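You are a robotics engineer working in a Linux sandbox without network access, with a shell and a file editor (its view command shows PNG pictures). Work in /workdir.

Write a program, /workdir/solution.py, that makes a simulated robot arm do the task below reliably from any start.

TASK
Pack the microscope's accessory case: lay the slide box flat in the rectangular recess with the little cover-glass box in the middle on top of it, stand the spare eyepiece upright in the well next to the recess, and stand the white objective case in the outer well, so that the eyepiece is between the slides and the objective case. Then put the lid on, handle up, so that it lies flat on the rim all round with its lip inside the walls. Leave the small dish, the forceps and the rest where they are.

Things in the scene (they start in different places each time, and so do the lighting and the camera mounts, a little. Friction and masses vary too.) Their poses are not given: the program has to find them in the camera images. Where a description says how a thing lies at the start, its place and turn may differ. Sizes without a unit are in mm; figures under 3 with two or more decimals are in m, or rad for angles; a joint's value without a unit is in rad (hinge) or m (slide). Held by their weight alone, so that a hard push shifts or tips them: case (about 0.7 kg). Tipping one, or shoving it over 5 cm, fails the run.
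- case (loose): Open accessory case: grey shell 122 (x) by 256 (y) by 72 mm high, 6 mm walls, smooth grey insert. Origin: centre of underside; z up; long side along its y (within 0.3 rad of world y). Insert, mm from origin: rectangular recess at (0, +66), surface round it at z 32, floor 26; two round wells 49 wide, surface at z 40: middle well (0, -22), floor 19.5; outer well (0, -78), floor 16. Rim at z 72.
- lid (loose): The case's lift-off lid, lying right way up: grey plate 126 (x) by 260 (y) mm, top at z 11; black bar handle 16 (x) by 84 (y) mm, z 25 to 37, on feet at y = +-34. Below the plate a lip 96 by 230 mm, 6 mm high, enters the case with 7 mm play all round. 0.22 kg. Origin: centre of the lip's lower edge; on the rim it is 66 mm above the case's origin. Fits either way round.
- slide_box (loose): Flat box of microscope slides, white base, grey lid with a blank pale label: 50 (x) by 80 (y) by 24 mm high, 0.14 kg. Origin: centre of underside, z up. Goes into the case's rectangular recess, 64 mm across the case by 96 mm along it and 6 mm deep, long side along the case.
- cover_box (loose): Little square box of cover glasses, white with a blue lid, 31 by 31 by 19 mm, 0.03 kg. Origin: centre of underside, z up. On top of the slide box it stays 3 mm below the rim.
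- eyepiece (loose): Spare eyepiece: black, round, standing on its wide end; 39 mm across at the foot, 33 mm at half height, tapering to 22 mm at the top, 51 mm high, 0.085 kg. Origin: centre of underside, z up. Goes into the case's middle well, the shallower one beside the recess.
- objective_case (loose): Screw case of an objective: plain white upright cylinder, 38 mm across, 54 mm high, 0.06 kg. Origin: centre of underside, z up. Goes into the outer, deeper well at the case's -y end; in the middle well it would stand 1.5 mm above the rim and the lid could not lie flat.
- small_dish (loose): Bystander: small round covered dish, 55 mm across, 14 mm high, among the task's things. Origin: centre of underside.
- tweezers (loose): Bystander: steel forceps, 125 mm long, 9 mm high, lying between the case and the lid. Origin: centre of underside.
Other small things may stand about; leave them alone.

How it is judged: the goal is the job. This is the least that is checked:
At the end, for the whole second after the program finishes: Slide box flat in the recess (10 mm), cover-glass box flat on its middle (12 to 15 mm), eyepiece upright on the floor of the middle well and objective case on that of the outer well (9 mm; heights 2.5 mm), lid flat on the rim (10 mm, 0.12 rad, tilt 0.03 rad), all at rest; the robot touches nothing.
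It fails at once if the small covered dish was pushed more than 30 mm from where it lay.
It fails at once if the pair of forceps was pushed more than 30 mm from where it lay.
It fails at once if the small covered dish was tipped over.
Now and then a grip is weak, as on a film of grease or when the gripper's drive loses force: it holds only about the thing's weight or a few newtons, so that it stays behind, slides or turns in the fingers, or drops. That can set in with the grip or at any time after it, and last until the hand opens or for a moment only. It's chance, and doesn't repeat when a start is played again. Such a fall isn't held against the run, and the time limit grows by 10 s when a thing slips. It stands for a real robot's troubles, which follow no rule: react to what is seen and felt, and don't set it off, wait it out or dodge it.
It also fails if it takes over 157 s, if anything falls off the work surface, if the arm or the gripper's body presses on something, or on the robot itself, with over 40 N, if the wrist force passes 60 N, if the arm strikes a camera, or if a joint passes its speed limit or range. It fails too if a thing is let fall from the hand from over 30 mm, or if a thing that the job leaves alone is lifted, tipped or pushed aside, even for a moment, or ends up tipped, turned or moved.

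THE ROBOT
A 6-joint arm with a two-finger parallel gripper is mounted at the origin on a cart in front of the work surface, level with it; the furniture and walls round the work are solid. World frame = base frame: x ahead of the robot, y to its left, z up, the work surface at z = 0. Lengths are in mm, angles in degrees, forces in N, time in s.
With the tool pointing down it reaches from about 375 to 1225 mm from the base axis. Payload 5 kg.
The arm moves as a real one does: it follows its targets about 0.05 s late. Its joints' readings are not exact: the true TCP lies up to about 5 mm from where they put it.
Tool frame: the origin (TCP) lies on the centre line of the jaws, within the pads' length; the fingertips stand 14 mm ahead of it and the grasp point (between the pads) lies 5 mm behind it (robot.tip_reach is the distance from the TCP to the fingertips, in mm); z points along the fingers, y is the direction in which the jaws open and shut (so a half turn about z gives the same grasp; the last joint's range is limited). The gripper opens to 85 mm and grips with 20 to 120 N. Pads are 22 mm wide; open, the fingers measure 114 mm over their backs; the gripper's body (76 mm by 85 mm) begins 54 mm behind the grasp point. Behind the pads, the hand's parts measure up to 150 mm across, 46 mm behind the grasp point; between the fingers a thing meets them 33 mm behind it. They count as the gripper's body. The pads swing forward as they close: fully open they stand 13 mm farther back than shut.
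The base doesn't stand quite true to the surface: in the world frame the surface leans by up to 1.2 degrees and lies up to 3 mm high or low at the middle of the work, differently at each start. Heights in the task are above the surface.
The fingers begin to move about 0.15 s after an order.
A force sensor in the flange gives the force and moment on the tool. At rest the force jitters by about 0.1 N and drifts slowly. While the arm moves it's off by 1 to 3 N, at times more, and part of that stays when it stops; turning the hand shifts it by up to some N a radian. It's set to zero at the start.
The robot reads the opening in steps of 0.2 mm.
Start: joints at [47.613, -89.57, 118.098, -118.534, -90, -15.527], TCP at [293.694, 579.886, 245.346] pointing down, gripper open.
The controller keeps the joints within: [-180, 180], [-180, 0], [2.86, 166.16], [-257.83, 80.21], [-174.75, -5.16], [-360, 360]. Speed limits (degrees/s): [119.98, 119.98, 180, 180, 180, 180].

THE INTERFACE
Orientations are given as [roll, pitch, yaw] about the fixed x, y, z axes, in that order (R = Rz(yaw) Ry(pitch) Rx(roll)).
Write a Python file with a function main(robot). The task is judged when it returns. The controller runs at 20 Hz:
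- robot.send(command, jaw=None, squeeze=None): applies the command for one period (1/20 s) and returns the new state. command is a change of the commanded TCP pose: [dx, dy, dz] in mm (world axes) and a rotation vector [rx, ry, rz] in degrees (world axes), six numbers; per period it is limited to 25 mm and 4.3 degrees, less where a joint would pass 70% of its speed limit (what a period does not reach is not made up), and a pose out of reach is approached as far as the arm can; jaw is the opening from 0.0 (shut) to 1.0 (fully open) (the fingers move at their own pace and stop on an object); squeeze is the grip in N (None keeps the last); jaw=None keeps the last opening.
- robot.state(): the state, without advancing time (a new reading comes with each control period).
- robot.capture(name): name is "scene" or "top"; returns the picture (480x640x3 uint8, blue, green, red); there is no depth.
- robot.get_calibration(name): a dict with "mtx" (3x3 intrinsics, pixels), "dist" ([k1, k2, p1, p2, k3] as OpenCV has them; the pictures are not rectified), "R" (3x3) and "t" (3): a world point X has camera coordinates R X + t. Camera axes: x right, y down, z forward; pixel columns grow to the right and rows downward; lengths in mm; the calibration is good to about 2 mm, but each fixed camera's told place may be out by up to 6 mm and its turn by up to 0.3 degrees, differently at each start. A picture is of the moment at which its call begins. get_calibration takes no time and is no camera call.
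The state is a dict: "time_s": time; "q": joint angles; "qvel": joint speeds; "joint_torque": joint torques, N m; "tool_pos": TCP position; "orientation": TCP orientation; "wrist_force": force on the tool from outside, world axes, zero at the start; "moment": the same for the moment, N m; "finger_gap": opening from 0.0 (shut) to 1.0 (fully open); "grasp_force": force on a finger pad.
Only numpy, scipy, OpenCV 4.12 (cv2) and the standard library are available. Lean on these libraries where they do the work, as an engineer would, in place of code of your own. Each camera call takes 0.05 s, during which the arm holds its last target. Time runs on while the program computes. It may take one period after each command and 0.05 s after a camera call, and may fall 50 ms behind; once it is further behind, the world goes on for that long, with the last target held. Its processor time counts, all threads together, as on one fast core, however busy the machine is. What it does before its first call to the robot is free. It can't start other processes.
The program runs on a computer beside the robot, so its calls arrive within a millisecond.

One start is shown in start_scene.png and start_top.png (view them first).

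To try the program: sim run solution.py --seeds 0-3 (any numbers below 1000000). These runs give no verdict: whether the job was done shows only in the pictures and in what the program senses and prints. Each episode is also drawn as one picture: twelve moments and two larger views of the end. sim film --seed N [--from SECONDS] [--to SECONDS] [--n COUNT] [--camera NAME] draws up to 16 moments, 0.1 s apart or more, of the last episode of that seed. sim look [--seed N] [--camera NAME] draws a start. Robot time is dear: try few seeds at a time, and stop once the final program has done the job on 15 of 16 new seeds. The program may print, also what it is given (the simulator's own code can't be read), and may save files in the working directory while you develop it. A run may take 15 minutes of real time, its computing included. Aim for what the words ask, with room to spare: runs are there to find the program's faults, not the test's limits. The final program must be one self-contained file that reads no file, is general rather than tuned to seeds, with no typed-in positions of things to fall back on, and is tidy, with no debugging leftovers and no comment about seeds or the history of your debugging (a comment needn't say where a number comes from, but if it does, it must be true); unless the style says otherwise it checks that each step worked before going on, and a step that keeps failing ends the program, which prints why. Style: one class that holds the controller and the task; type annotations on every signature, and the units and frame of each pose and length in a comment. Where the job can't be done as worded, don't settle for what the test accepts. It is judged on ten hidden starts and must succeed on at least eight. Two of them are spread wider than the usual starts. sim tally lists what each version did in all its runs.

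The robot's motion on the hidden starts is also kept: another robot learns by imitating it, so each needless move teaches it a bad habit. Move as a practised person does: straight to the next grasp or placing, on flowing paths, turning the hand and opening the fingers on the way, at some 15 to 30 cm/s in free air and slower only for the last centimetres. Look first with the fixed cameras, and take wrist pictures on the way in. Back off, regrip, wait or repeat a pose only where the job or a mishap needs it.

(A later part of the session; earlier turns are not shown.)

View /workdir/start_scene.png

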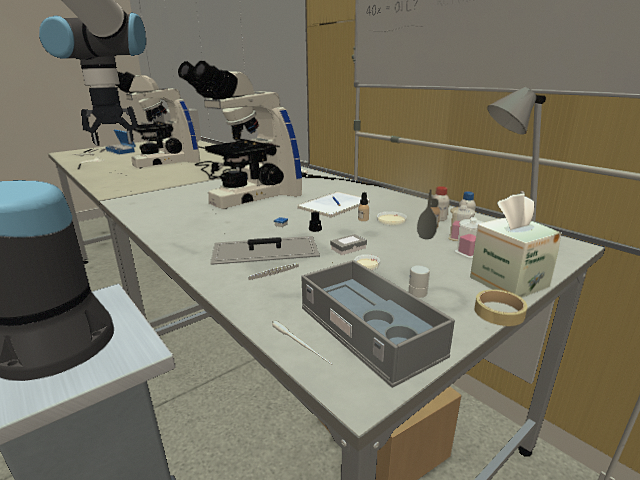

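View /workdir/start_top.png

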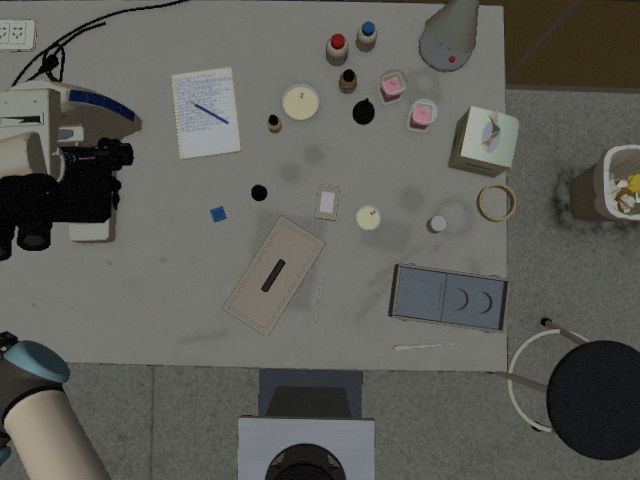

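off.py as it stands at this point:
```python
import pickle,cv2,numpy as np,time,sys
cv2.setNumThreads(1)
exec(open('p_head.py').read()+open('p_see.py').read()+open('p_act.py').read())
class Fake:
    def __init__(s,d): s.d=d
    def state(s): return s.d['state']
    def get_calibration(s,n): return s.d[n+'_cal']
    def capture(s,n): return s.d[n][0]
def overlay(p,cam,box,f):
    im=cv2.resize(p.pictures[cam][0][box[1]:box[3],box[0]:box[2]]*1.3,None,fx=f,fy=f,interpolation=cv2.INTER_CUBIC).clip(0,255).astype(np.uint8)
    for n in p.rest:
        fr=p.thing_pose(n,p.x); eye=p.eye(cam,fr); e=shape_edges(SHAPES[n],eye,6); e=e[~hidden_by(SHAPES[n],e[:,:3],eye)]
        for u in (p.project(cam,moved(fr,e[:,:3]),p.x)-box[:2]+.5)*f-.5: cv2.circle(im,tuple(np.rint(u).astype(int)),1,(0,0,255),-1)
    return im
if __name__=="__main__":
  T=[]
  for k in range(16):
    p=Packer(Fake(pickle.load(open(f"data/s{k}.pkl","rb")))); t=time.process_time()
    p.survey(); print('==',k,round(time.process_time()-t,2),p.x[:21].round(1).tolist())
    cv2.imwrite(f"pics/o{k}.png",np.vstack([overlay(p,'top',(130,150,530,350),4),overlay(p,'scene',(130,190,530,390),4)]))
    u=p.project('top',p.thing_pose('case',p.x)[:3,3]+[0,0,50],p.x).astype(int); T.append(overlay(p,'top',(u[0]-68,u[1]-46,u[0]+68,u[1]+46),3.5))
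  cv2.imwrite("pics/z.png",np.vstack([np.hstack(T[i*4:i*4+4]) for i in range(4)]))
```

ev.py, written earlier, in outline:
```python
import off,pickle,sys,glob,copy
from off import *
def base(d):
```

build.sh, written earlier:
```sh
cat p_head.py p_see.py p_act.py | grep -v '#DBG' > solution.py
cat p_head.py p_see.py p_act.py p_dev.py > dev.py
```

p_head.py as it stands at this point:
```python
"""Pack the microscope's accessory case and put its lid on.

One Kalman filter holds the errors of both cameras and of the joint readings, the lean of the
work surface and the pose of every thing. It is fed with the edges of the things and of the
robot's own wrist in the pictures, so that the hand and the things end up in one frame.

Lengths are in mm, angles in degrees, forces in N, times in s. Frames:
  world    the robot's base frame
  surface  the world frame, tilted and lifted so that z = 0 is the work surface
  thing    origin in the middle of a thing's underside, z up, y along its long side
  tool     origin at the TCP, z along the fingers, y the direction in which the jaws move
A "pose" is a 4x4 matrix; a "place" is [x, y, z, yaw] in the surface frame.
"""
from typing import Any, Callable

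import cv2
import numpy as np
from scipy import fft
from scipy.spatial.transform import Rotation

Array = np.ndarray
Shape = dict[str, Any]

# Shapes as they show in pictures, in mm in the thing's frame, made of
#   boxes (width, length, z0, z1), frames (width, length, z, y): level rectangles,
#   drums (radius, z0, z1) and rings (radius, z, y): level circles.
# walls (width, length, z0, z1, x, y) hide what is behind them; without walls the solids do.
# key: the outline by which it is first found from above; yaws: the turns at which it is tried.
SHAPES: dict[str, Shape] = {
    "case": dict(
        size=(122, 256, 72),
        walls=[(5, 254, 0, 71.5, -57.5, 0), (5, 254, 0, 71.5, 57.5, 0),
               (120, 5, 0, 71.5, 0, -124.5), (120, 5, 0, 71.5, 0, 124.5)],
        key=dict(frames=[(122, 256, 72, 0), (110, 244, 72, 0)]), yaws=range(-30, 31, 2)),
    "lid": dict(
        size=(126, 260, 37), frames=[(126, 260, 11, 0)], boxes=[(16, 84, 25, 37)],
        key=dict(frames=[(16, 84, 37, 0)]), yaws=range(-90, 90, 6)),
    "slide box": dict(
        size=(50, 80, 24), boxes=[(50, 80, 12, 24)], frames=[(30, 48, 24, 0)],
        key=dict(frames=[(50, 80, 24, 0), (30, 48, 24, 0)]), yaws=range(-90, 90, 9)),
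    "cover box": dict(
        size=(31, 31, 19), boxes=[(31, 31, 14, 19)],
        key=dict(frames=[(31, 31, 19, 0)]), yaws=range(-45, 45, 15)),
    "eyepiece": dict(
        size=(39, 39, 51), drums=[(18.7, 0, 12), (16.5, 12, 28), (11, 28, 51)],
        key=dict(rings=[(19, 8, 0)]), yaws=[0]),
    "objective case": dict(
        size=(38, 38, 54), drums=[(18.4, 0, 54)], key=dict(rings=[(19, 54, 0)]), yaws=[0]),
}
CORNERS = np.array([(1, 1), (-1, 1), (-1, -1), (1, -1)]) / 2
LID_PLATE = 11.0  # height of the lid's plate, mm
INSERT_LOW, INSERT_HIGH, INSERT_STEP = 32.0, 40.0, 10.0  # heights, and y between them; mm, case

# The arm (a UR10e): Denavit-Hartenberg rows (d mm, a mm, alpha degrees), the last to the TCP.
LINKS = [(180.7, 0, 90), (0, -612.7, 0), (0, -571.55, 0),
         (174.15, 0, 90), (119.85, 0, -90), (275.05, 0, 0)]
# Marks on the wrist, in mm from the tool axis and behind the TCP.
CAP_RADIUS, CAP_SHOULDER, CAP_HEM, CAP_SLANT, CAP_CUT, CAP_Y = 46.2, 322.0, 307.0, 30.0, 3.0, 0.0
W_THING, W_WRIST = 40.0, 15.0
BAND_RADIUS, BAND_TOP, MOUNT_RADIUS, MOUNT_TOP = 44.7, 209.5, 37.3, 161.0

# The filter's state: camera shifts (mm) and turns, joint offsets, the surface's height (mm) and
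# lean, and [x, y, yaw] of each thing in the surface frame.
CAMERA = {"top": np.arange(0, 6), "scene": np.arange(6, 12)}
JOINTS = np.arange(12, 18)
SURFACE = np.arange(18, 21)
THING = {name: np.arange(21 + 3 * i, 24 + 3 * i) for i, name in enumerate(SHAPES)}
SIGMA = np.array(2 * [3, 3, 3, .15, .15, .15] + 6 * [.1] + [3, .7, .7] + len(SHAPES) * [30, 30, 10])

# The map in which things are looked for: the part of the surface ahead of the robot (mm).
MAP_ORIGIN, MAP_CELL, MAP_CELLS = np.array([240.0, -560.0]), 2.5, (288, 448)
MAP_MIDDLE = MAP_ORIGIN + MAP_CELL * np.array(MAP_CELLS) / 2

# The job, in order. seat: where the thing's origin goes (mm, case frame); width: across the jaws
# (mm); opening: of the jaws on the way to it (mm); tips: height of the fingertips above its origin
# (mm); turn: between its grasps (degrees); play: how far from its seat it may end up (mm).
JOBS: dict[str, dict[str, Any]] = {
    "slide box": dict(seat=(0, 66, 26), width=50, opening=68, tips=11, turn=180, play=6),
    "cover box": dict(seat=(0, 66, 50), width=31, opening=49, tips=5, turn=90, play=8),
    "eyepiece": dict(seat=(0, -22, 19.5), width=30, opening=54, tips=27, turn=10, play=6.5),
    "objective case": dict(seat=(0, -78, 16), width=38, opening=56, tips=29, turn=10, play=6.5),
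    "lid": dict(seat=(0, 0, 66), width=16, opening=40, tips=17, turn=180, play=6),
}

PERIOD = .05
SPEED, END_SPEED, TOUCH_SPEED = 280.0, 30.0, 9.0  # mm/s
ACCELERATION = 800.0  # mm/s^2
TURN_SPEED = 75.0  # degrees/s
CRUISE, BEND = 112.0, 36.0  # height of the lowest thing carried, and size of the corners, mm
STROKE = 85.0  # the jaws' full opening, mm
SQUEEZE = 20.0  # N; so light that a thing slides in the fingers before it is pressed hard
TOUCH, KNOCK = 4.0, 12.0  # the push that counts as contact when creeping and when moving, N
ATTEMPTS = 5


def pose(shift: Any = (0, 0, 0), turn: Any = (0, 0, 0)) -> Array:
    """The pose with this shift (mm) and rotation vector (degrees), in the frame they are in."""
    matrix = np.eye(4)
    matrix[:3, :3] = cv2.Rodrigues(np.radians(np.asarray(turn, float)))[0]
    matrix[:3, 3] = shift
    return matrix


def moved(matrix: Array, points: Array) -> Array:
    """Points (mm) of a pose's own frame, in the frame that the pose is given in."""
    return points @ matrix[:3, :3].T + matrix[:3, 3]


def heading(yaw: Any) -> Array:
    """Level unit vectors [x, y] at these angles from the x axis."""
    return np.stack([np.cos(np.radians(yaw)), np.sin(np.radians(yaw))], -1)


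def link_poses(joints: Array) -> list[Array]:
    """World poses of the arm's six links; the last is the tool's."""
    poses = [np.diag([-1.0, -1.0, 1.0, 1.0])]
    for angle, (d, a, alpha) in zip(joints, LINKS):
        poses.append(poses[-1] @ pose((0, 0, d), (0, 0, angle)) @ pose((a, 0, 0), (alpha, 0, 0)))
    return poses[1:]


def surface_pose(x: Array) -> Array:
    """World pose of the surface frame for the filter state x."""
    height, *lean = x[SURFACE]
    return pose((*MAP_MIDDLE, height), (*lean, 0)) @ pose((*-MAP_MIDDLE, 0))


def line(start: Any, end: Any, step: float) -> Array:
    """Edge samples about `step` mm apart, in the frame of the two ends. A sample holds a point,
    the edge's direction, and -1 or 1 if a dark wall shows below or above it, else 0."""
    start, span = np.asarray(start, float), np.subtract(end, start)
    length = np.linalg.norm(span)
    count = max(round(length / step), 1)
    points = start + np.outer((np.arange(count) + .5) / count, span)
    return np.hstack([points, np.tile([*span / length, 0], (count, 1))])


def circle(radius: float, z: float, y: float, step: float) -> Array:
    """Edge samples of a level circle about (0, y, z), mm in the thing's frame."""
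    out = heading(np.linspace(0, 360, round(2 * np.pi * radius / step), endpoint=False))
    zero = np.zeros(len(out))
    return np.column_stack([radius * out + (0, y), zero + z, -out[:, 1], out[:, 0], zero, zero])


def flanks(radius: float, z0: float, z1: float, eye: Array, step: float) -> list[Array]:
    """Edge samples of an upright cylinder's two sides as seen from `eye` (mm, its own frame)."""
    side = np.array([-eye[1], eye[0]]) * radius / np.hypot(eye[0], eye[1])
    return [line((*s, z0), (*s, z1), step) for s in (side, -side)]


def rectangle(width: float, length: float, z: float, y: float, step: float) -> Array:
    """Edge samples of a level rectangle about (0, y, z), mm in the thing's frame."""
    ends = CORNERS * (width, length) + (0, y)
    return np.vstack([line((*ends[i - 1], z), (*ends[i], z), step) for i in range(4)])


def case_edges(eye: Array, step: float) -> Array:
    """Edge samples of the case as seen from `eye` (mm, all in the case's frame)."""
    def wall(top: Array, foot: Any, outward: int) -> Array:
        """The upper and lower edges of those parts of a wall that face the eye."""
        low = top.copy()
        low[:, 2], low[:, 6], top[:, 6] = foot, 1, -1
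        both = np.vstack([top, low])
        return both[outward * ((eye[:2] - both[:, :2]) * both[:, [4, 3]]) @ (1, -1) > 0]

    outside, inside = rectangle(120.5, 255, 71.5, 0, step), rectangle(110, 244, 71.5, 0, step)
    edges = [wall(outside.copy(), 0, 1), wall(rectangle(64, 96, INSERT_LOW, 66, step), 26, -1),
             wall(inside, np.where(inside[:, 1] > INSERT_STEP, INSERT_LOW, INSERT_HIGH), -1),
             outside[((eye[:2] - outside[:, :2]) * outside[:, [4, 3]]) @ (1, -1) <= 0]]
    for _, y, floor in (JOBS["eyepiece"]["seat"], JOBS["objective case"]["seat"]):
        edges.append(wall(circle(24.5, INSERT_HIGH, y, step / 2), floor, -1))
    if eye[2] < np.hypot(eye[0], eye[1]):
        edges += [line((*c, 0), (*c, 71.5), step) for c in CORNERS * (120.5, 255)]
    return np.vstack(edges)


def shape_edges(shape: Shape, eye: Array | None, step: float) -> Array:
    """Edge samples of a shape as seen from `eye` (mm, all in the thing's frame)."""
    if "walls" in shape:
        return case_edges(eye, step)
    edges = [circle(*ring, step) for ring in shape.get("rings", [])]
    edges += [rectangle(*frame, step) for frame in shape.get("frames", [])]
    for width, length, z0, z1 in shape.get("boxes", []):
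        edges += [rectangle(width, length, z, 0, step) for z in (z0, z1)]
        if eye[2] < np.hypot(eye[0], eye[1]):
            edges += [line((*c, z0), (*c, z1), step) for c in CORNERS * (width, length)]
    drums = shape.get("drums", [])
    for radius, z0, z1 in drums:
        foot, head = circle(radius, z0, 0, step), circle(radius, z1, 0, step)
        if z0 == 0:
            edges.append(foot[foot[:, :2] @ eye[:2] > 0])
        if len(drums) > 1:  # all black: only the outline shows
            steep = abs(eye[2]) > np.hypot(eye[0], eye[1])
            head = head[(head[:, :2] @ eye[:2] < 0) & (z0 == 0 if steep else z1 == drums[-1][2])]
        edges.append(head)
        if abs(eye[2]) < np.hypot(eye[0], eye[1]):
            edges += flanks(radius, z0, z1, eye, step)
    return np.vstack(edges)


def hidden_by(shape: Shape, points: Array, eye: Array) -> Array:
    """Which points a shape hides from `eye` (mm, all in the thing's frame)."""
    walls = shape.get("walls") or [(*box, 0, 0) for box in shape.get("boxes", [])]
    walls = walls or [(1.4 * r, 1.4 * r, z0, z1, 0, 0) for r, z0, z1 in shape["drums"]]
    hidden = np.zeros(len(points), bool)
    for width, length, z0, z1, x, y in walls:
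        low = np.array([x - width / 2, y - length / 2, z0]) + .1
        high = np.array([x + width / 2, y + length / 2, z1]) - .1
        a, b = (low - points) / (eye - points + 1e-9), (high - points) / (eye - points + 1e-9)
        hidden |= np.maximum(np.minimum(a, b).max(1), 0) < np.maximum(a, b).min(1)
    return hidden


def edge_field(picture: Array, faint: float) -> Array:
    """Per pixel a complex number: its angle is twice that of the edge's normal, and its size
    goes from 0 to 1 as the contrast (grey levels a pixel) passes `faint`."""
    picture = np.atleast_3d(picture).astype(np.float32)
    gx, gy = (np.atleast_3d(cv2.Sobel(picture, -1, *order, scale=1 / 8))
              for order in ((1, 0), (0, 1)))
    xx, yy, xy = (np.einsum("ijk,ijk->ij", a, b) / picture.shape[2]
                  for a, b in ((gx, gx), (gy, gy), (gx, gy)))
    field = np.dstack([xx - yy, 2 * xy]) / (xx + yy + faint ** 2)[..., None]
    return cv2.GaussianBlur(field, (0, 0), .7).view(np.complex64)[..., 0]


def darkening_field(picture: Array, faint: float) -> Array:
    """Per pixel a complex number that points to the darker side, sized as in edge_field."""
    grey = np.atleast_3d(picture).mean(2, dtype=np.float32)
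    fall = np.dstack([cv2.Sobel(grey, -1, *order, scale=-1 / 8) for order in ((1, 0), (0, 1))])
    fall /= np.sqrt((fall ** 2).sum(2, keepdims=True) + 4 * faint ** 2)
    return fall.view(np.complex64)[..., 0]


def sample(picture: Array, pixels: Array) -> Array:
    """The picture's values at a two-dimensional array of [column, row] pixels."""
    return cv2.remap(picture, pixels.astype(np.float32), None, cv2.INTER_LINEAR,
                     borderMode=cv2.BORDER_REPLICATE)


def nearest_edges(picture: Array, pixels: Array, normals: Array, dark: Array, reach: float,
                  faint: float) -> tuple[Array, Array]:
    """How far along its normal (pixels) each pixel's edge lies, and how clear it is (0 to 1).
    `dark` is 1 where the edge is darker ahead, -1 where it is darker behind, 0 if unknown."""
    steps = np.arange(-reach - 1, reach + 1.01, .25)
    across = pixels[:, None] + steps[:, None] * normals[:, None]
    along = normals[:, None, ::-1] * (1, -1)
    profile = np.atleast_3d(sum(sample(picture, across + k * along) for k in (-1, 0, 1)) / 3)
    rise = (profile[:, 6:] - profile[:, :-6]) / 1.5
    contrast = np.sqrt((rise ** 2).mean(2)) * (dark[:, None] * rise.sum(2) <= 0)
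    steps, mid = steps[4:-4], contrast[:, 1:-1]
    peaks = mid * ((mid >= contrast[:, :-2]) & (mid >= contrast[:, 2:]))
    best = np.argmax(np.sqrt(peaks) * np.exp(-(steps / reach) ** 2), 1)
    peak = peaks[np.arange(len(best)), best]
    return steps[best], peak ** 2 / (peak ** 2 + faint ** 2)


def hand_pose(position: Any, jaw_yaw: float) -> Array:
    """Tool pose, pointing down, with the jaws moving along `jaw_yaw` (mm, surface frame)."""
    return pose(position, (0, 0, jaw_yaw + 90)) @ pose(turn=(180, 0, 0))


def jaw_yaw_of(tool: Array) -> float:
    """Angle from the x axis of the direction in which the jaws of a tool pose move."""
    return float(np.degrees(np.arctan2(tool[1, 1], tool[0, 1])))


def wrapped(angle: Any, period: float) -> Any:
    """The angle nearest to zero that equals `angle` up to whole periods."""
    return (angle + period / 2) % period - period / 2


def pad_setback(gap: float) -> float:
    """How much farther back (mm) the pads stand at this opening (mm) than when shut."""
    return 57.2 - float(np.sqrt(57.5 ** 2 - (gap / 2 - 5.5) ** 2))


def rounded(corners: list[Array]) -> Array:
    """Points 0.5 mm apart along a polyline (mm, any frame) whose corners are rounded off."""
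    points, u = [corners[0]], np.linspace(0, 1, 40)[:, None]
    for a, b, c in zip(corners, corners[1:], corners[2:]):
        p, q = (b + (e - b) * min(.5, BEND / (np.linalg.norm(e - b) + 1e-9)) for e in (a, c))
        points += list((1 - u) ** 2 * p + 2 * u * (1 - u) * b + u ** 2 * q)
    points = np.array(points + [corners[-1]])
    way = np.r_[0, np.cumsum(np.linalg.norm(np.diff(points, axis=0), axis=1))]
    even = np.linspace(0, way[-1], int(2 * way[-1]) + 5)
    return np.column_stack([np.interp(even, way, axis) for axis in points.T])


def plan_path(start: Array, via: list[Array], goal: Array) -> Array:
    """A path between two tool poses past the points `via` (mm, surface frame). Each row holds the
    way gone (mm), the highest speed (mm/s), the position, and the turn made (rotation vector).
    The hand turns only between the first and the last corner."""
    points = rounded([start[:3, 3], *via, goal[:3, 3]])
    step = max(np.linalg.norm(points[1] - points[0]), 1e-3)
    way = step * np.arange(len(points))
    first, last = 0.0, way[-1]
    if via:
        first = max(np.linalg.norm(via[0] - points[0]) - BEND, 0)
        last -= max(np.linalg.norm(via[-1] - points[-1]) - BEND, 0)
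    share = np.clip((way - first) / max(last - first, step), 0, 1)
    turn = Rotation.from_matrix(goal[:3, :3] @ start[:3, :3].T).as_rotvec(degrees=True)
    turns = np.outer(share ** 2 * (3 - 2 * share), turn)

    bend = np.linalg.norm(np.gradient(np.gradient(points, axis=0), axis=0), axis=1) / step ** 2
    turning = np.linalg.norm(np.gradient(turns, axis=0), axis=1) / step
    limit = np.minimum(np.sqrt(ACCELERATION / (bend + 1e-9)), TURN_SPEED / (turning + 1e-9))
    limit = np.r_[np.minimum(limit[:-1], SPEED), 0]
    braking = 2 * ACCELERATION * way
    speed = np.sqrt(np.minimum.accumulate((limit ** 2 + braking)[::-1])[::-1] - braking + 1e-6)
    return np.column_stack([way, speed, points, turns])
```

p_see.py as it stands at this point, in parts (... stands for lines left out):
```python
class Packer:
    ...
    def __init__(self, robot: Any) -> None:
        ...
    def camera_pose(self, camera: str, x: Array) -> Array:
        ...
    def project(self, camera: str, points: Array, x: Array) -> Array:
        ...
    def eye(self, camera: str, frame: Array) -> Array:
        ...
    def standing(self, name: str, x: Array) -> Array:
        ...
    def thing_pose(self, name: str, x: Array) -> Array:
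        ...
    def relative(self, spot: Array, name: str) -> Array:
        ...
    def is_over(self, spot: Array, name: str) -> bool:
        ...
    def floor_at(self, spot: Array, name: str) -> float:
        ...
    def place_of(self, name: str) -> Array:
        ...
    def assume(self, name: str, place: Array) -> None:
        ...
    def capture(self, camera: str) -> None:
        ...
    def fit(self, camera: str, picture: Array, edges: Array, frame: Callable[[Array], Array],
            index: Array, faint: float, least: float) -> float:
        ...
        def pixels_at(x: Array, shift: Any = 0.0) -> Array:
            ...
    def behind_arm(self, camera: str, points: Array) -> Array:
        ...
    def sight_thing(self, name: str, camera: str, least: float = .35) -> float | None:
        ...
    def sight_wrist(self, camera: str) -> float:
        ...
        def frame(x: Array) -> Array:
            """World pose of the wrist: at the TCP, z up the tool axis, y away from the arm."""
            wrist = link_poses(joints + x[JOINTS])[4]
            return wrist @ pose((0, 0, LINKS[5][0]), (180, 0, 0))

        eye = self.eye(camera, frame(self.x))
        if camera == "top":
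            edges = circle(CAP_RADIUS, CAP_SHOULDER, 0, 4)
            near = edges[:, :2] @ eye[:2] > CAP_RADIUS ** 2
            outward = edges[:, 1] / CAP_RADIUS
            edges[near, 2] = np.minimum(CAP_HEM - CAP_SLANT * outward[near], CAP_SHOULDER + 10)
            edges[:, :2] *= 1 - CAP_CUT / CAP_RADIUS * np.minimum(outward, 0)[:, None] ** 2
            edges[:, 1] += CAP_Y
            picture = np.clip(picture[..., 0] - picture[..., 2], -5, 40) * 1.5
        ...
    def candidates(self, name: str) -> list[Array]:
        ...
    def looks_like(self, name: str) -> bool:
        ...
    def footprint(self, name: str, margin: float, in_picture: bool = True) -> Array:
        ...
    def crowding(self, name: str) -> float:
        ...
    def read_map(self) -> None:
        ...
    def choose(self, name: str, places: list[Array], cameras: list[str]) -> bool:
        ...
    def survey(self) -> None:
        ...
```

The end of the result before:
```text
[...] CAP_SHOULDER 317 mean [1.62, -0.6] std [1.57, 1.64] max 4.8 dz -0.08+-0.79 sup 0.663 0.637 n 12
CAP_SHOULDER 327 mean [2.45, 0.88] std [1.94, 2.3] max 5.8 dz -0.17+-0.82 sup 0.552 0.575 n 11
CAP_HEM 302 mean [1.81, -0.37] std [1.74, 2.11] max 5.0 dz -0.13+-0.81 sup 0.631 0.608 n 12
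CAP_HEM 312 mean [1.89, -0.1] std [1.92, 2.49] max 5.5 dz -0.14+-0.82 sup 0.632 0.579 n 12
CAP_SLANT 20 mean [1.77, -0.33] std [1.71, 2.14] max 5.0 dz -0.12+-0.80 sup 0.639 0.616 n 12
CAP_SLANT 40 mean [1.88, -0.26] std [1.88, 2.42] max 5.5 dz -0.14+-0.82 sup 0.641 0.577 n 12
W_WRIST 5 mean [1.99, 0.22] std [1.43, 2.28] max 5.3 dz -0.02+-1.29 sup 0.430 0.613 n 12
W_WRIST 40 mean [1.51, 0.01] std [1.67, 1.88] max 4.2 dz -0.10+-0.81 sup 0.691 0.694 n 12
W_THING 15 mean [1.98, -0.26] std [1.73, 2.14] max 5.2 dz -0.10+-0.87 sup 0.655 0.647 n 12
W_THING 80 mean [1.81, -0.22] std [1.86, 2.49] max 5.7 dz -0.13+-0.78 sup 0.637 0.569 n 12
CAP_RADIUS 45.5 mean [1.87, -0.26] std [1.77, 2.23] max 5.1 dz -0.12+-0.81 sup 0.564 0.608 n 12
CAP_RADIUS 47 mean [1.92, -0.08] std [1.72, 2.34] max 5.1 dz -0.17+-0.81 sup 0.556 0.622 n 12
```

```bash
cd /workdir; cat > ba.py <<'E'
import off,ev,pickle,sys,copy
from off import *
from ev import RUNS,base
from scipy.optimize import least_squares
from scipy.sparse import lil_matrix
np.set_printoptions(suppress=True,linewidth=220,precision=2)
off.CAP_SHOULDER=316;off.CAP_HEM=302;off.CAP_CUT=1.5;off.W_WRIST=60;off.W_THING=60
ne=off.nearest_edges; last={}
def hook(pic,px,n,dark,reach,faint):
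    g,c=ne(pic,px,n,dark,reach,faint); last.update(t=px+g[:,None]*n,n=n,w=c*(abs(g)<1.2)); return g,c
off.nearest_edges=hook
fit0=Packer.fit
def fit(s,cam,pic,edges,frame,index,faint,least):
    r=fit0(s,cam,pic,edges,frame,index,faint,least); last['e']=edges; return r
Packer.fit=fit
OBS=[];PS=[]
for r,d in enumerate(RUNS):
    p=base(d); p.survey()
    def rec(kind,cam,arg,sup,w):
        if sup and sup>.5: OBS.append(dict(r=r,kind=kind,cam=cam,arg=arg,e=last['e'].copy(),t=last['t'],n=last['n'],w=np.sqrt(last['w']*w/len(last['t']))))
    for n in SHAPES:
        for c in CAMERA: rec('thing',c,n,p.sight_thing(n,c,2),60)
    x0=p.x.copy(); rest0=dict(p.rest); rec('wrist','scene',p.pictures['scene'][1],p.sight_wrist('scene'),40); held=None; pend=[]; seen=[]; lastp=np.zeros(3)
    for pr,kind in list(zip(d['pairs'],d['kind']))[1:]:
        q=pr[0][1]['q']; tcp=np.linalg.inv(surface_pose(p.x))@link_poses(q+p.x[JOINTS])[5]
        for n,s,i in pr: p.pictures[n]=(i,s['q'])
        if kind=='pick': held=(min(JOBS,key=lambda n:np.linalg.norm(p.place_of(n)[:2]-tcp[:2,3])),q)
        if kind=='put' and held and p.is_over(tcp[:2,3],'case'):
            p.assume(held[0],p.seat_of(held[0])); pend.append((*held,q)); held=None
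        for it in list(pend):
            if it[0]=='lid': continue
            u=copy.copy(p); u.covariance=np.eye(len(u.x))*1e-8; u.assume(it[0],u.place_of(it[0])); s=u.sight_thing(it[0],'top')
            if s and s>.7 and u.looks_like(it[0]) and not(it[0]=='slide box' and p.rest['cover box']>0):
                pend=[v for v in pend if v is not it]; pt=u.place_of(it[0])[:3]+[0,0,SHAPES[it[0]]['size'][2]*.6]
                OBS.append(dict(r=r,kind='put',name=it[0],q0=it[1],q1=it[2],h=SHAPES[it[0]]['size'][2]*.6,t=u.project('top',moved(surface_pose(u.x),pt),u.x)))
        if np.linalg.norm(tcp[:3,3]-lastp)>20 and not any(np.linalg.norm(tcp[:3,3]-s)<20 for s in seen):
            seen.append(tcp[:3,3])
            for c in CAMERA: rec('wrist',c,p.pictures[c][1],p.sight_wrist(c),40)
    x=p.x.copy(); x[21:]=x0[21:]; p.x=x; p.rest=rest0; PS.append(p)
G=dict(R=(46.2,2),zs=(316,10),zh=(302,10),sl=(30,10),cut=(1.5,2),cy=(0,1e-3),cx=(0,1e-3),bz=(0,5),mz=(0,5),br=(0,1),mr=(0,1),ft=(0,1e-3),fs=(0,1e-3),kt=(0,1e-3),ks=(0,1e-3),j1=(0,1e-4),j2=(0,1e-4),j3=(0,1e-4),j4=(0,1e-4),j5=(0,1e-4))
for a in sys.argv[1:]: k,v=a.split('='); G[k]=(G[k][0],float(v))
g0=np.array([v[0] for v in G.values()],float); gs=np.array([v[1] for v in G.values()]); NG=len(G); N=len(SIGMA)
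PROBE={'84254':3.0}
def one(o,g,x):
    p=PS[o['r']]; J=x[JOINTS]+np.r_[[g['j%d'%i] for i in range(1,6)],0]
    def proj(c,X):
        u=p.project(c,X,x); m=p.calibration[c]['mtx']; v=(u-m[:2,2]); r2=((v/m[0,0])**2).sum(-1,keepdims=True)
        return u+v*(g['f'+c[0]]+g['k'+c[0]]*r2)/100
    if o['kind']=='put':
        T0,T1=(link_poses(q+J)[5] for q in(o['q0'],o['q1'])); c=moved(p.thing_pose(o['name'],x),np.array([0,0,o['h']]))
        l=moved(np.linalg.inv(T0),c); l[1]=0; X=moved(T1,l); z=moved(np.linalg.inv(surface_pose(x)),X)[2]-o['h']-JOBS[o['name']]['seat'][2]
        return np.r_[(proj('top',X)-o['t'])/.25,np.clip(z+.4,-1.5,3)/.5]
    e=o['e'][:,:3].copy()
    if o['kind']=='thing': F=p.thing_pose(o['arg'],x)
    else:
        F=link_poses(o['arg']+J)[4]@pose((0,0,LINKS[5][0]),(180,0,0)); rr=np.hypot(*e[:,:2].T); u=e[:,:2]/rr[:,None]
        if o['cam']=='top':
            near=e[:,2]!=316; e[:,2]=np.where(near,np.minimum(g['zh']-g['sl']*u[:,1],g['zs']+10),g['zs']); e[:,:2]=u*(g['R']-g['cut']*np.minimum(u[:,1:],0)**2)+[g['cx'],g['cy']]
        else:
            b=rr>41; e[:,2]+=np.where(b,g['bz'],g['mz']); e[:,:2]+=u*np.where(b,g['br'],g['mr'])[:,None]
    u=proj(o['cam'],moved(F,e)); r=((u-o['t'])*o['n']).sum(1)*o['w']
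    if o['kind']=='thing': sw=(o['n']*(o['t']-o['t'].mean(0))).sum(1)*o['w']; r=r-sw*(sw@r)/(sw@sw)
    return r
X0=np.r_[g0,np.concatenate([p.x for p in PS])]
def res(w,parts=False):
    g=dict(zip(G,w[:NG])); xs=w[NG:].reshape(-1,N); out=[one(o,g,xs[o['r']]) for o in OBS]
    if parts: return out
    return np.concatenate(out+[(w[:NG]-g0)/gs]+[np.r_[x[:21]/SIGMA[:21],(x-p.x)[21:]/20] for x,p in zip(xs,PS)])
n=len(res(X0)); S=lil_matrix((n,len(X0)),dtype=int); k=0
for o,r in zip(OBS,res(X0,True)): S[k:k+len(r),:NG]=1; S[k:k+len(r),NG+o['r']*N:NG+o['r']*N+N]=1; k+=len(r)
for i in range(len(X0)): S[k+i,i]=1
from scipy.optimize._numdiff import approx_derivative
w=X0
for it in range(3):
    Jm=approx_derivative(res,w,method='2-point',abs_step=1e-5,sparsity=S).toarray(); H=Jm.T@Jm; w=w-np.linalg.solve(H,Jm.T@res(w))
sd=np.sqrt(np.diag(np.linalg.inv(H)))
print('cost %.1f'%(res(w)**2).sum(),{k:"%.2f~%.2f"%(v,s) for k,v,s,s0 in zip(G,w,sd,gs) if s0>.01})
print(w[NG:].reshape(-1,N)[:,:21]); P=res(w,True)
print({k:round(np.mean([(r**2).sum() for o,r in zip(OBS,P) if (o['kind'],o.get('cam'))==k]),1) for k in {(o['kind'],o.get('cam')) for o in OBS}})
E
export OMP_NUM_THREADS=1; (python3 ba.py > b1 &  python3 ba.py cx=2 cy=2 > b2 & python3 ba.py ft=1 fs=1 kt=2 ks=2 >b3 & python3 ba.py j1=.3 j2=.3 j3=.3 j4=.3 j5=.3 > b4; wait); cat b1 b2 b3 b4
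```

```bash
cd /workdir; sed -i 's/^off.CAP_SHOULDER=316/from builtins import print\noff.CAP_SHOULDER=316/' ba.py; export OMP_NUM_THREADS=1; (python3 ba.py > b1 &  python3 ba.py cx=2 cy=2 > b2 & python3 ba.py ft=1 fs=1 kt=2 ks=2 >b3 & python3 ba.py j1=.3 j2=.3 j3=.3 j4=.3 j5=.3 > b4; wait); cat b1 b2 b3 b4
```

```text
cost 788.5 {'R': '45.74~0.14', 'zs': '314.45~1.20', 'zh': '296.76~1.53', 'sl': '31.15~1.67', 'cut': '0.46~0.30', 'bz': '-1.63~0.97', 'mz': '-0.92~0.98', 'br': '0.10~0.11', 'mr': '0.10~0.13'}
[[ 7.45 -5.85 -5.86 -0.04 -0.05 -0.05 -3.95 -1.34 -1.38 -0.16  0.1   0.04  0.14 -0.1  -0.02 -0.11  0.01 -0.   -3.11 -0.05  0.87]
 [ 1.47 -4.54 -1.78 -0.2  -0.27  0.16  0.64  0.98 -2.33  0.13  0.1   0.24  0.16 -0.1  -0.05 -0.2   0.04 -0.   -2.73  0.3  -1.12]
 [ 3.92 -2.22 -0.65 -0.27 -0.1  -0.04  0.7  -1.79 -2.01 -0.2   0.24  0.    0.11 -0.11 -0.02 -0.15 -0.19  0.   -2.39  0.86 -0.13]
 [ 4.93 -2.02  0.18 -0.24 -0.17 -0.02 -3.21  3.97  2.52 -0.07  0.11 -0.25  0.06 -0.09 -0.02 -0.13 -0.11 -0.    0.98  0.81 -0.18]]
{('wrist', 'scene'): np.float64(3.8), ('put', None): np.float64(4.9), ('thing', 'scene'): np.float64(7.0), ('thing', 'top'): np.float64(6.8), ('wrist', 'top'): np.float64(3.9)}
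cost 709.5 {'R': '45.92~0.13', 'zs': '317.53~1.30', 'zh': '301.43~1.70', 'sl': '32.74~1.87', 'cut': '1.23~0.31', 'cy': '-3.06~0.40', 'cx': '-0.77~0.34', 'bz': '-1.05~0.98', 'mz': '-0.35~0.99', 'br': '0.07~0.11', 'mr': '0.09~0.13'}
[[ 4.46 -2.54 -4.84  0.08  0.08 -0.06 -3.7  -1.75 -1.36 -0.2   0.08  0.1   0.1  -0.04 -0.04 -0.02  0.05 -0.   -3.23 -0.04  0.93]
 [-1.15 -0.49 -1.72 -0.05 -0.17  0.11  1.27  0.6  -2.57  0.09  0.06  0.3   0.11 -0.03 -0.09 -0.1   0.13 -0.   -2.95  0.32 -1.  ]
 [ 0.52  2.48 -0.64 -0.09  0.03 -0.07  1.09 -2.11 -1.77 -0.25  0.21  0.08  0.07 -0.02 -0.04 -0.04 -0.11  0.   -2.81  0.87 -0.05]
 [ 2.76  3.   -0.59 -0.03 -0.09 -0.07 -2.18  3.36  3.07 -0.11  0.05 -0.17 -0.   -0.01 -0.06 -0.03 -0.01 -0.    0.79  0.8  -0.1 ]]
{('wrist', 'scene'): np.float64(3.8), ('thing', 'top'): np.float64(6.6), ('wrist', 'top'): np.float64(3.2), ('put', None): np.float64(4.4), ('thing', 'scene'): np.float64(6.9)}
cost 757.0 {'R': '45.85~0.14', 'zs': '313.78~1.33', 'zh': '298.49~1.60', 'sl': '29.91~1.74', 'cut': '0.63~0.30', 'bz': '-0.33~1.07', 'mz': '0.37~1.08', 'br': '0.11~0.11', 'mr': '0.11~0.13', 'ft': '-0.57~0.16', 'fs': '-0.15~0.16', 'kt': '3.17~0.69', 'ks': '0.05~0.20'}
[[ 7.16 -4.9  -3.74 -0.   -0.04 -0.06 -4.24 -2.73 -1.26 -0.16  0.11  0.04  0.13 -0.14 -0.01 -0.1   0.01 -0.   -1.52 -0.08  0.85]
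 [ 1.14 -4.17  0.8  -0.18 -0.25  0.16  0.74 -0.44 -2.13  0.13  0.11  0.23  0.15 -0.11 -0.07 -0.21  0.01 -0.   -1.21  0.3  -1.11]
 [ 3.77 -2.11  3.2  -0.26 -0.09 -0.03  0.64 -3.07 -1.56 -0.21  0.25 -0.    0.11 -0.12 -0.03 -0.13 -0.18  0.   -1.02  0.85 -0.12]
 [ 4.8  -1.83  2.53 -0.24 -0.16 -0.01 -3.36  2.72  3.19 -0.08  0.11 -0.24  0.05 -0.09 -0.01 -0.12 -0.08 -0.    2.19  0.79 -0.16]]
{('thing', 'top'): np.float64(6.7), ('wrist', 'scene'): np.float64(3.8), ('thing', 'scene'): np.float64(7.0), ('wrist', 'top'): np.float64(3.4), ('put', None): np.float64(4.3)}
cost 737.3 {'R': '45.79~0.13', 'zs': '315.93~1.27', 'zh': '298.90~1.61', 'sl': '31.69~1.71', 'cut': '0.96~0.31', 'bz': '-1.74~1.03', 'mz': '-1.05~1.04', 'br': '0.11~0.11', 'mr': '0.10~0.13', 'j1': '0.22~0.07', 'j2': '-0.12~0.07', 'j3': '0.09~0.07', 'j4': '-0.59~0.11', 'j5': '-0.09~0.08'}
[[ 4.81 -4.63 -5.54 -0.01  0.04 -0.15 -3.63 -1.72 -0.38 -0.16  0.03 -0.02  0.02 -0.02  0.01  0.02  0.06 -0.   -2.74 -0.07  0.84]
 [-0.77 -3.28 -1.67 -0.18 -0.22  0.04  0.59  0.72 -1.75  0.11  0.04  0.19  0.05  0.01 -0.01 -0.05  0.12 -0.   -3.03  0.3  -1.12]
 [ 2.33 -0.   -0.8  -0.19 -0.09 -0.15  0.62 -2.25 -1.25 -0.22  0.19 -0.05  0.01 -0.01  0.01 -0.03 -0.12  0.   -2.54  0.84 -0.11]
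 [ 3.82  0.26 -0.33 -0.15 -0.18 -0.13 -2.71  3.33  3.36 -0.08  0.03 -0.3  -0.06  0.01 -0.   -0.01 -0.06 -0.    0.99  0.79 -0.18]]
{('put', None): np.float64(4.8), ('thing', 'scene'): np.float64(7.0), ('wrist', 'top'): np.float64(3.6), ('wrist', 'scene'): np.float64(3.8), ('thing', 'top'): np.float64(6.7)}
```

```bash
cd /workdir; python3 - <<'E'
s=open('p_head.py').read()
s=s.replace("CAP_CUT, CAP_Y = 46.2, 322.0, 307.0, 30.0, 3.0, 0.0","CAP_X, CAP_Y = 45.6, 317.0, 301.0, 32.0, -.8, -2.6").replace("40.0, 15.0","50.0, 40.0").replace("209.5, 37.3, 161.0","208.7, 37.3, 160.7")
open('p_head.py','w').write(s)
s=open('p_see.py').read()
s=s.replace('''            edges[:, :2] *= 1 - CAP_CUT / CAP_RADIUS * np.minimum(outward, 0)[:, None] ** 2
            edges[:, 1] += CAP_Y
''','''            edges[:, :2] += CAP_X, CAP_Y
''')
open('p_see.py','w').write(s)
E
OMP_NUM_THREADS=1 python3 ev.py CAP_Y=-1.5,-3.5 CAP_X=0 CAP_SHOULDER=314,320 W_WRIST=20,80 W_THING=25,100; sed -i 's/^        print(name, \[(round(t.*#DBG/        if len(self.rest) == 6 and self.state["time_s"] > 1: print(name, [(round(t[0],2), t[1][THING[name]].round(1), t[3]) for t in trials]) #DBG/' p_see.py; sed -i '/print("  plan"/d' p_act.py; sh build.sh;  sim run dev.py --seeds 4-7 | sed 's/np.float64//g;s/array//g'
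```

```text
52136 slide box [3.5 1. ] dz 1.9
[3.19, -3.75, -2.64, 0.01, 0.17, -0.05, -3.81, -2.11, -1.2, -0.19, 0.08, 0.09, 0.11, -0.05, -0.04, -0.06, 0.09, 0.0, -1.7, -0.02, 0.73]
63691 slide box [2.4 1.4] dz 0.2
63691 cover box [ 1.3 -0.8] dz 0.2
63691 objective case [ 1.7 -1. ] dz 0.2
[-1.52, 0.31, -0.44, -0.01, -0.15, 0.08, 0.86, 1.04, -2.17, 0.13, 0.08, 0.28, 0.1, -0.05, -0.07, -0.06, 0.01, 0.0, -2.59, 0.41, -1.07]
68321 slide box [-0.2 -1.4] dz 0.2
68321 cover box [-0.2 -2.5] dz -0.3
68321 eyepiece [ 2.3 -1. ] dz -0.8
68321 objective case [ 1.3 -0.2] dz -0.7
[0.08, 2.63, 0.53, -0.09, 0.07, -0.03, 1.66, -1.02, -0.21, -0.16, 0.17, 0.04, 0.05, -0.02, -0.04, -0.01, 0.01, 0.0, -1.94, 0.91, -0.19]
84254 slide box [0.4 0.8] dz 0.1
84254 cover box [-0.9 -1.3] dz -0.5
84254 eyepiece [ 0.1 -1.5] dz -0.2
84254 objective case [-0.3 -1.6] dz -2.0
[0.5, 1.85, -0.56, -0.1, 0.05, -0.08, -1.91, 3.04, 2.85, -0.11, 0.05, -0.17, -0.03, -0.02, -0.08, -0.06, 0.07, 0.0, 1.49, 0.77, 0.01]
mean [0.96, -0.68] std [1.28, 1.13] max 3.7 dz -0.21+-0.83 sup 0.731 0.751 n 12
CAP_Y -1.5 mean [1.18, -0.42] std [1.2, 0.99] max 3.7 dz -0.17+-0.82 sup 0.728 0.747 n 12
CAP_Y -3.5 mean [0.79, -0.91] std [1.42, 1.26] max 3.7 dz -0.25+-0.84 sup 0.730 0.752 n 12
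CAP_X 0 mean [0.75, -1.26] std [1.53, 1.14] max 3.9 dz -0.17+-0.78 sup 0.730 0.751 n 12
CAP_SHOULDER 314 mean [0.91, -0.97] std [1.47, 1.3] max 3.7 dz -0.22+-0.85 sup 0.717 0.752 n 12
CAP_SHOULDER 320 mean [1.0, -0.38] std [1.2, 1.04] max 3.7 dz -0.21+-0.82 sup 0.718 0.749 n 12
W_WRIST 20 mean [1.01, -0.64] std [1.28, 1.03] max 3.7 dz -0.26+-0.83 sup 0.727 0.746 n 12
W_WRIST 80 mean [0.9, -0.71] std [1.28, 1.21] max 3.6 dz -0.19+-0.83 sup 0.733 0.754 n 12
W_THING 25 mean [0.94, -0.77] std [1.34, 1.1] max 3.7 dz -0.19+-0.83 sup 0.732 0.751 n 12
W_THING 100 mean [1.08, -0.54] std [1.34, 1.1] max 3.7 dz -0.19+-0.82 sup 0.728 0.750 n 12
seed 4: ran (34.83 s, 0.38 s of it while the program computed)
  peaks (forces smoothed over 0.04 s; joint_speed as a share of its limit): {'wrist_N': 17.62, 'joint_speed': 0.38}
  printed:
    PROBE tip z - 24 = 0.1
      grip slide box [49.3 22.8] 7.2833
    slide box touched gap 49.3 short -0.0  9.4333
      grip cover box [30.4 21.1] 12.0333
        there slide box None 0.83 [ 1.9  0.8  0.  -0.6]
    cover box touched gap 30.4 short 0.2  14.1833
      grip eyepiece [28.5 19.5] 17.2833
        there cover box 0.95 0.84 [ 1.1  0.4  0.  -1.9]
    eyepiece touched gap 28.5 short -0.3  19.9833
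      grip objective case [36.8 20.3] 23.0333
        there cover box 0.96 0.87 [ 1.   0.5  0.  -2. ]
        there eyepiece 0.94 None [ 1.2  1.   0.  -0. ]
    objective case touched gap 36.8 short -0.7  25.9333
      grip lid [15.5 21.9] 29.2833
        there cover box 0.95 0.87 [ 1.1  0.5  0.  -2.1]
        there eyepiece 0.95 None [ 1.1  1.   0.  -0. ]
        there objective case 0.88 None [ 1.5  0.5  0.  -0. ]
    lid touched gap 15.5 short -1.8  32.6333
        there lid None 0.76 [ 0.9  1.3  0.  -0.1]
    DONE 33.4333
    key 90346
seed 5: ran (37.68 s, 0.38 s of it while the program computed)
  peaks (forces smoothed over 0.04 s; joint_speed as a share of its limit): {'wrist_N': 14.62, 'joint_speed': 0.55}
  printed:
    PROBE tip z - 24 = -0.9
      grip slide box [49.3 21.1] 7.7833
    slide box touched gap 49.3 short -1.2  10.8333
      grip cover box [30.2 21.3] 13.6333
        there slide box 0.85 0.87 [ 2.9 -3.1  0.   1.7]
    cover box touched gap 30.2 short -0.6  16.0833
      grip eyepiece [28.2 19.5] 18.7333
        there cover box 0.97 0.93 [ 1.7 -1.6  0.  -0.5]
    eyepiece touched gap 28.2 short -0.1  21.0833
      grip objective case [37.  20.1] 24.4833
        there cover box 0.97 0.93 [ 1.8 -1.6  0.  -0.4]
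        there eyepiece 0.94 0.72 [ 1.6  0.1  0.  -0.1]
    objective case touched gap 37.0 short -0.5  28.0333
      grip lid [15.3 22.1] 32.0833
        there cover box 0.97 0.93 [ 1.7 -1.6  0.  -0.2]
        there eyepiece 0.94 0.8 [ 1.6 -0.1  0.  -0.5]
        there objective case 0.94 0.85 [ 1.6 -2.3  0.  -0.4]
    lid touched gap 15.3 short -0.6  35.4833
        there lid None 0.74 [ 1.6 -1.5  0.  -0.2]
    DONE 36.2833
    key 74103
seed 6: ran (44.38 s, 0.42 s of it while the program computed)
  peaks (forces smoothed over 0.04 s; joint_speed as a share of its limit): {'wrist_N': 16.15, 'joint_speed': 0.54}
  printed:
    PROBE tip z - 24 = -0.9
      grip slide box [49.3 22.7] 8.2167
    slide box touched gap 49.3 short -0.6  11.6667
      grip cover box [30.4 21.1] 15.2167
        there slide box 0.82 0.79 [ 0.8 -1.1  0.   0.4]
    cover box touched gap 30.4 short -1.1  18.4667
      grip eyepiece [28.2 19.4] 21.3667
        there cover box 0.9 0.81 [ 1.2  2.2  0.  -0.3]
    eyepiece touched gap 28.2 short -0.1  23.9167
      grip objective case [36.8 20.2] 27.6667
        there cover box 0.9 0.8 [ 1.1  2.1  0.  -1. ]
        there eyepiece 0.96 None [0.9 0.1 0.  0. ]
    objective case arrived gap 37.0 short -4.0 SLIPPED 34.2667
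        there case 0.7 0.81 False
        there lid 0.77 0.66 [  74.2 -533.7  -66.    17.5]
        there cover box 0.9 0.83 [ 0.4  1.7  0.  -1.2]
        there eyepiece 0.96 None [ 0.3 -0.5  0.   0.2]
    objective case [((0.88), ([427.7, 167.1,   0. ]), (16.0)), ((0.36), ([ 860.6, -250. ,    1.6]), (0.0)), ((0.13), ([574.1, 482.6,  -0. ]), (0.0))]
      grip lid [15.5 20.4] 38.475
        there cover box 0.91 0.81 [ 0.5  1.8  0.  -1.1]
        there eyepiece 0.96 None [ 0.4 -0.5  0.   0.2]
        there objective case 0.88 None [ 1.1 -0.8  0.   4.4]
    lid touched gap 15.5 short -2.9  42.175
        there lid None 0.76 [-0.1  1.8  0.   0.5]
    DONE 42.975
    key 61314
seed 7: ran (36.13 s, 0.48 s of it while the program computed)
  peaks (forces smoothed over 0.04 s; joint_speed as a share of its limit): {'wrist_N': 15.48, 'joint_speed': 0.46}
  printed:
    PROBE tip z - 24 = 0.8
      grip slide box [49.3 22.9] 8.1083
    slide box touched gap 49.3 short -0.2  10.3583
      grip cover box [30.4 21.3] 12.7583
        there slide box 0.86 None [ 2.9 -3.2  0.   0.3]
    cover box touched gap 30.4 short -0.5  14.8083
      grip eyepiece [28.2 19.5] 18.2583
        there cover box 0.96 0.88 [ 2.9 -2.   0.  -1. ]
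    eyepiece touched gap 28.2 short 0.1  21.8583
      grip objective case [37.  20.3] 24.7583
        there cover box None 0.9 [ 3.2 -1.1  0.  -0.2]
        there eyepiece None 0.68 [ 1.6 -3.3  0.   0.3]
    objective case touched gap 37.0 short 0.3  27.6583
      grip lid [15.5 20. ] 31.1083
        there cover box 0.96 0.88 [ 2.9 -1.9  0.  -1.1]
        there eyepiece 0.81 None [ 2.6 -3.8  0.   0.4]
        there objective case 0.93 0.85 [ 2.4 -2.   0.   0.1]
    lid touched gap 15.5 short -0.1  33.8583
        there lid None 0.73 [ 2.2 -2.7  0.  -0.6]
    DONE 34.6583
    key 58354
seed 4 drawn, picture: /workdir/pics/film_25_4.png
seed 5 drawn, picture: /workdir/pics/film_25_5.png
seed 6 drawn, picture: /workdir/pics/film_25_6.png
seed 7 drawn, picture: /workdir/pics/film_25_7.png
4 run
```

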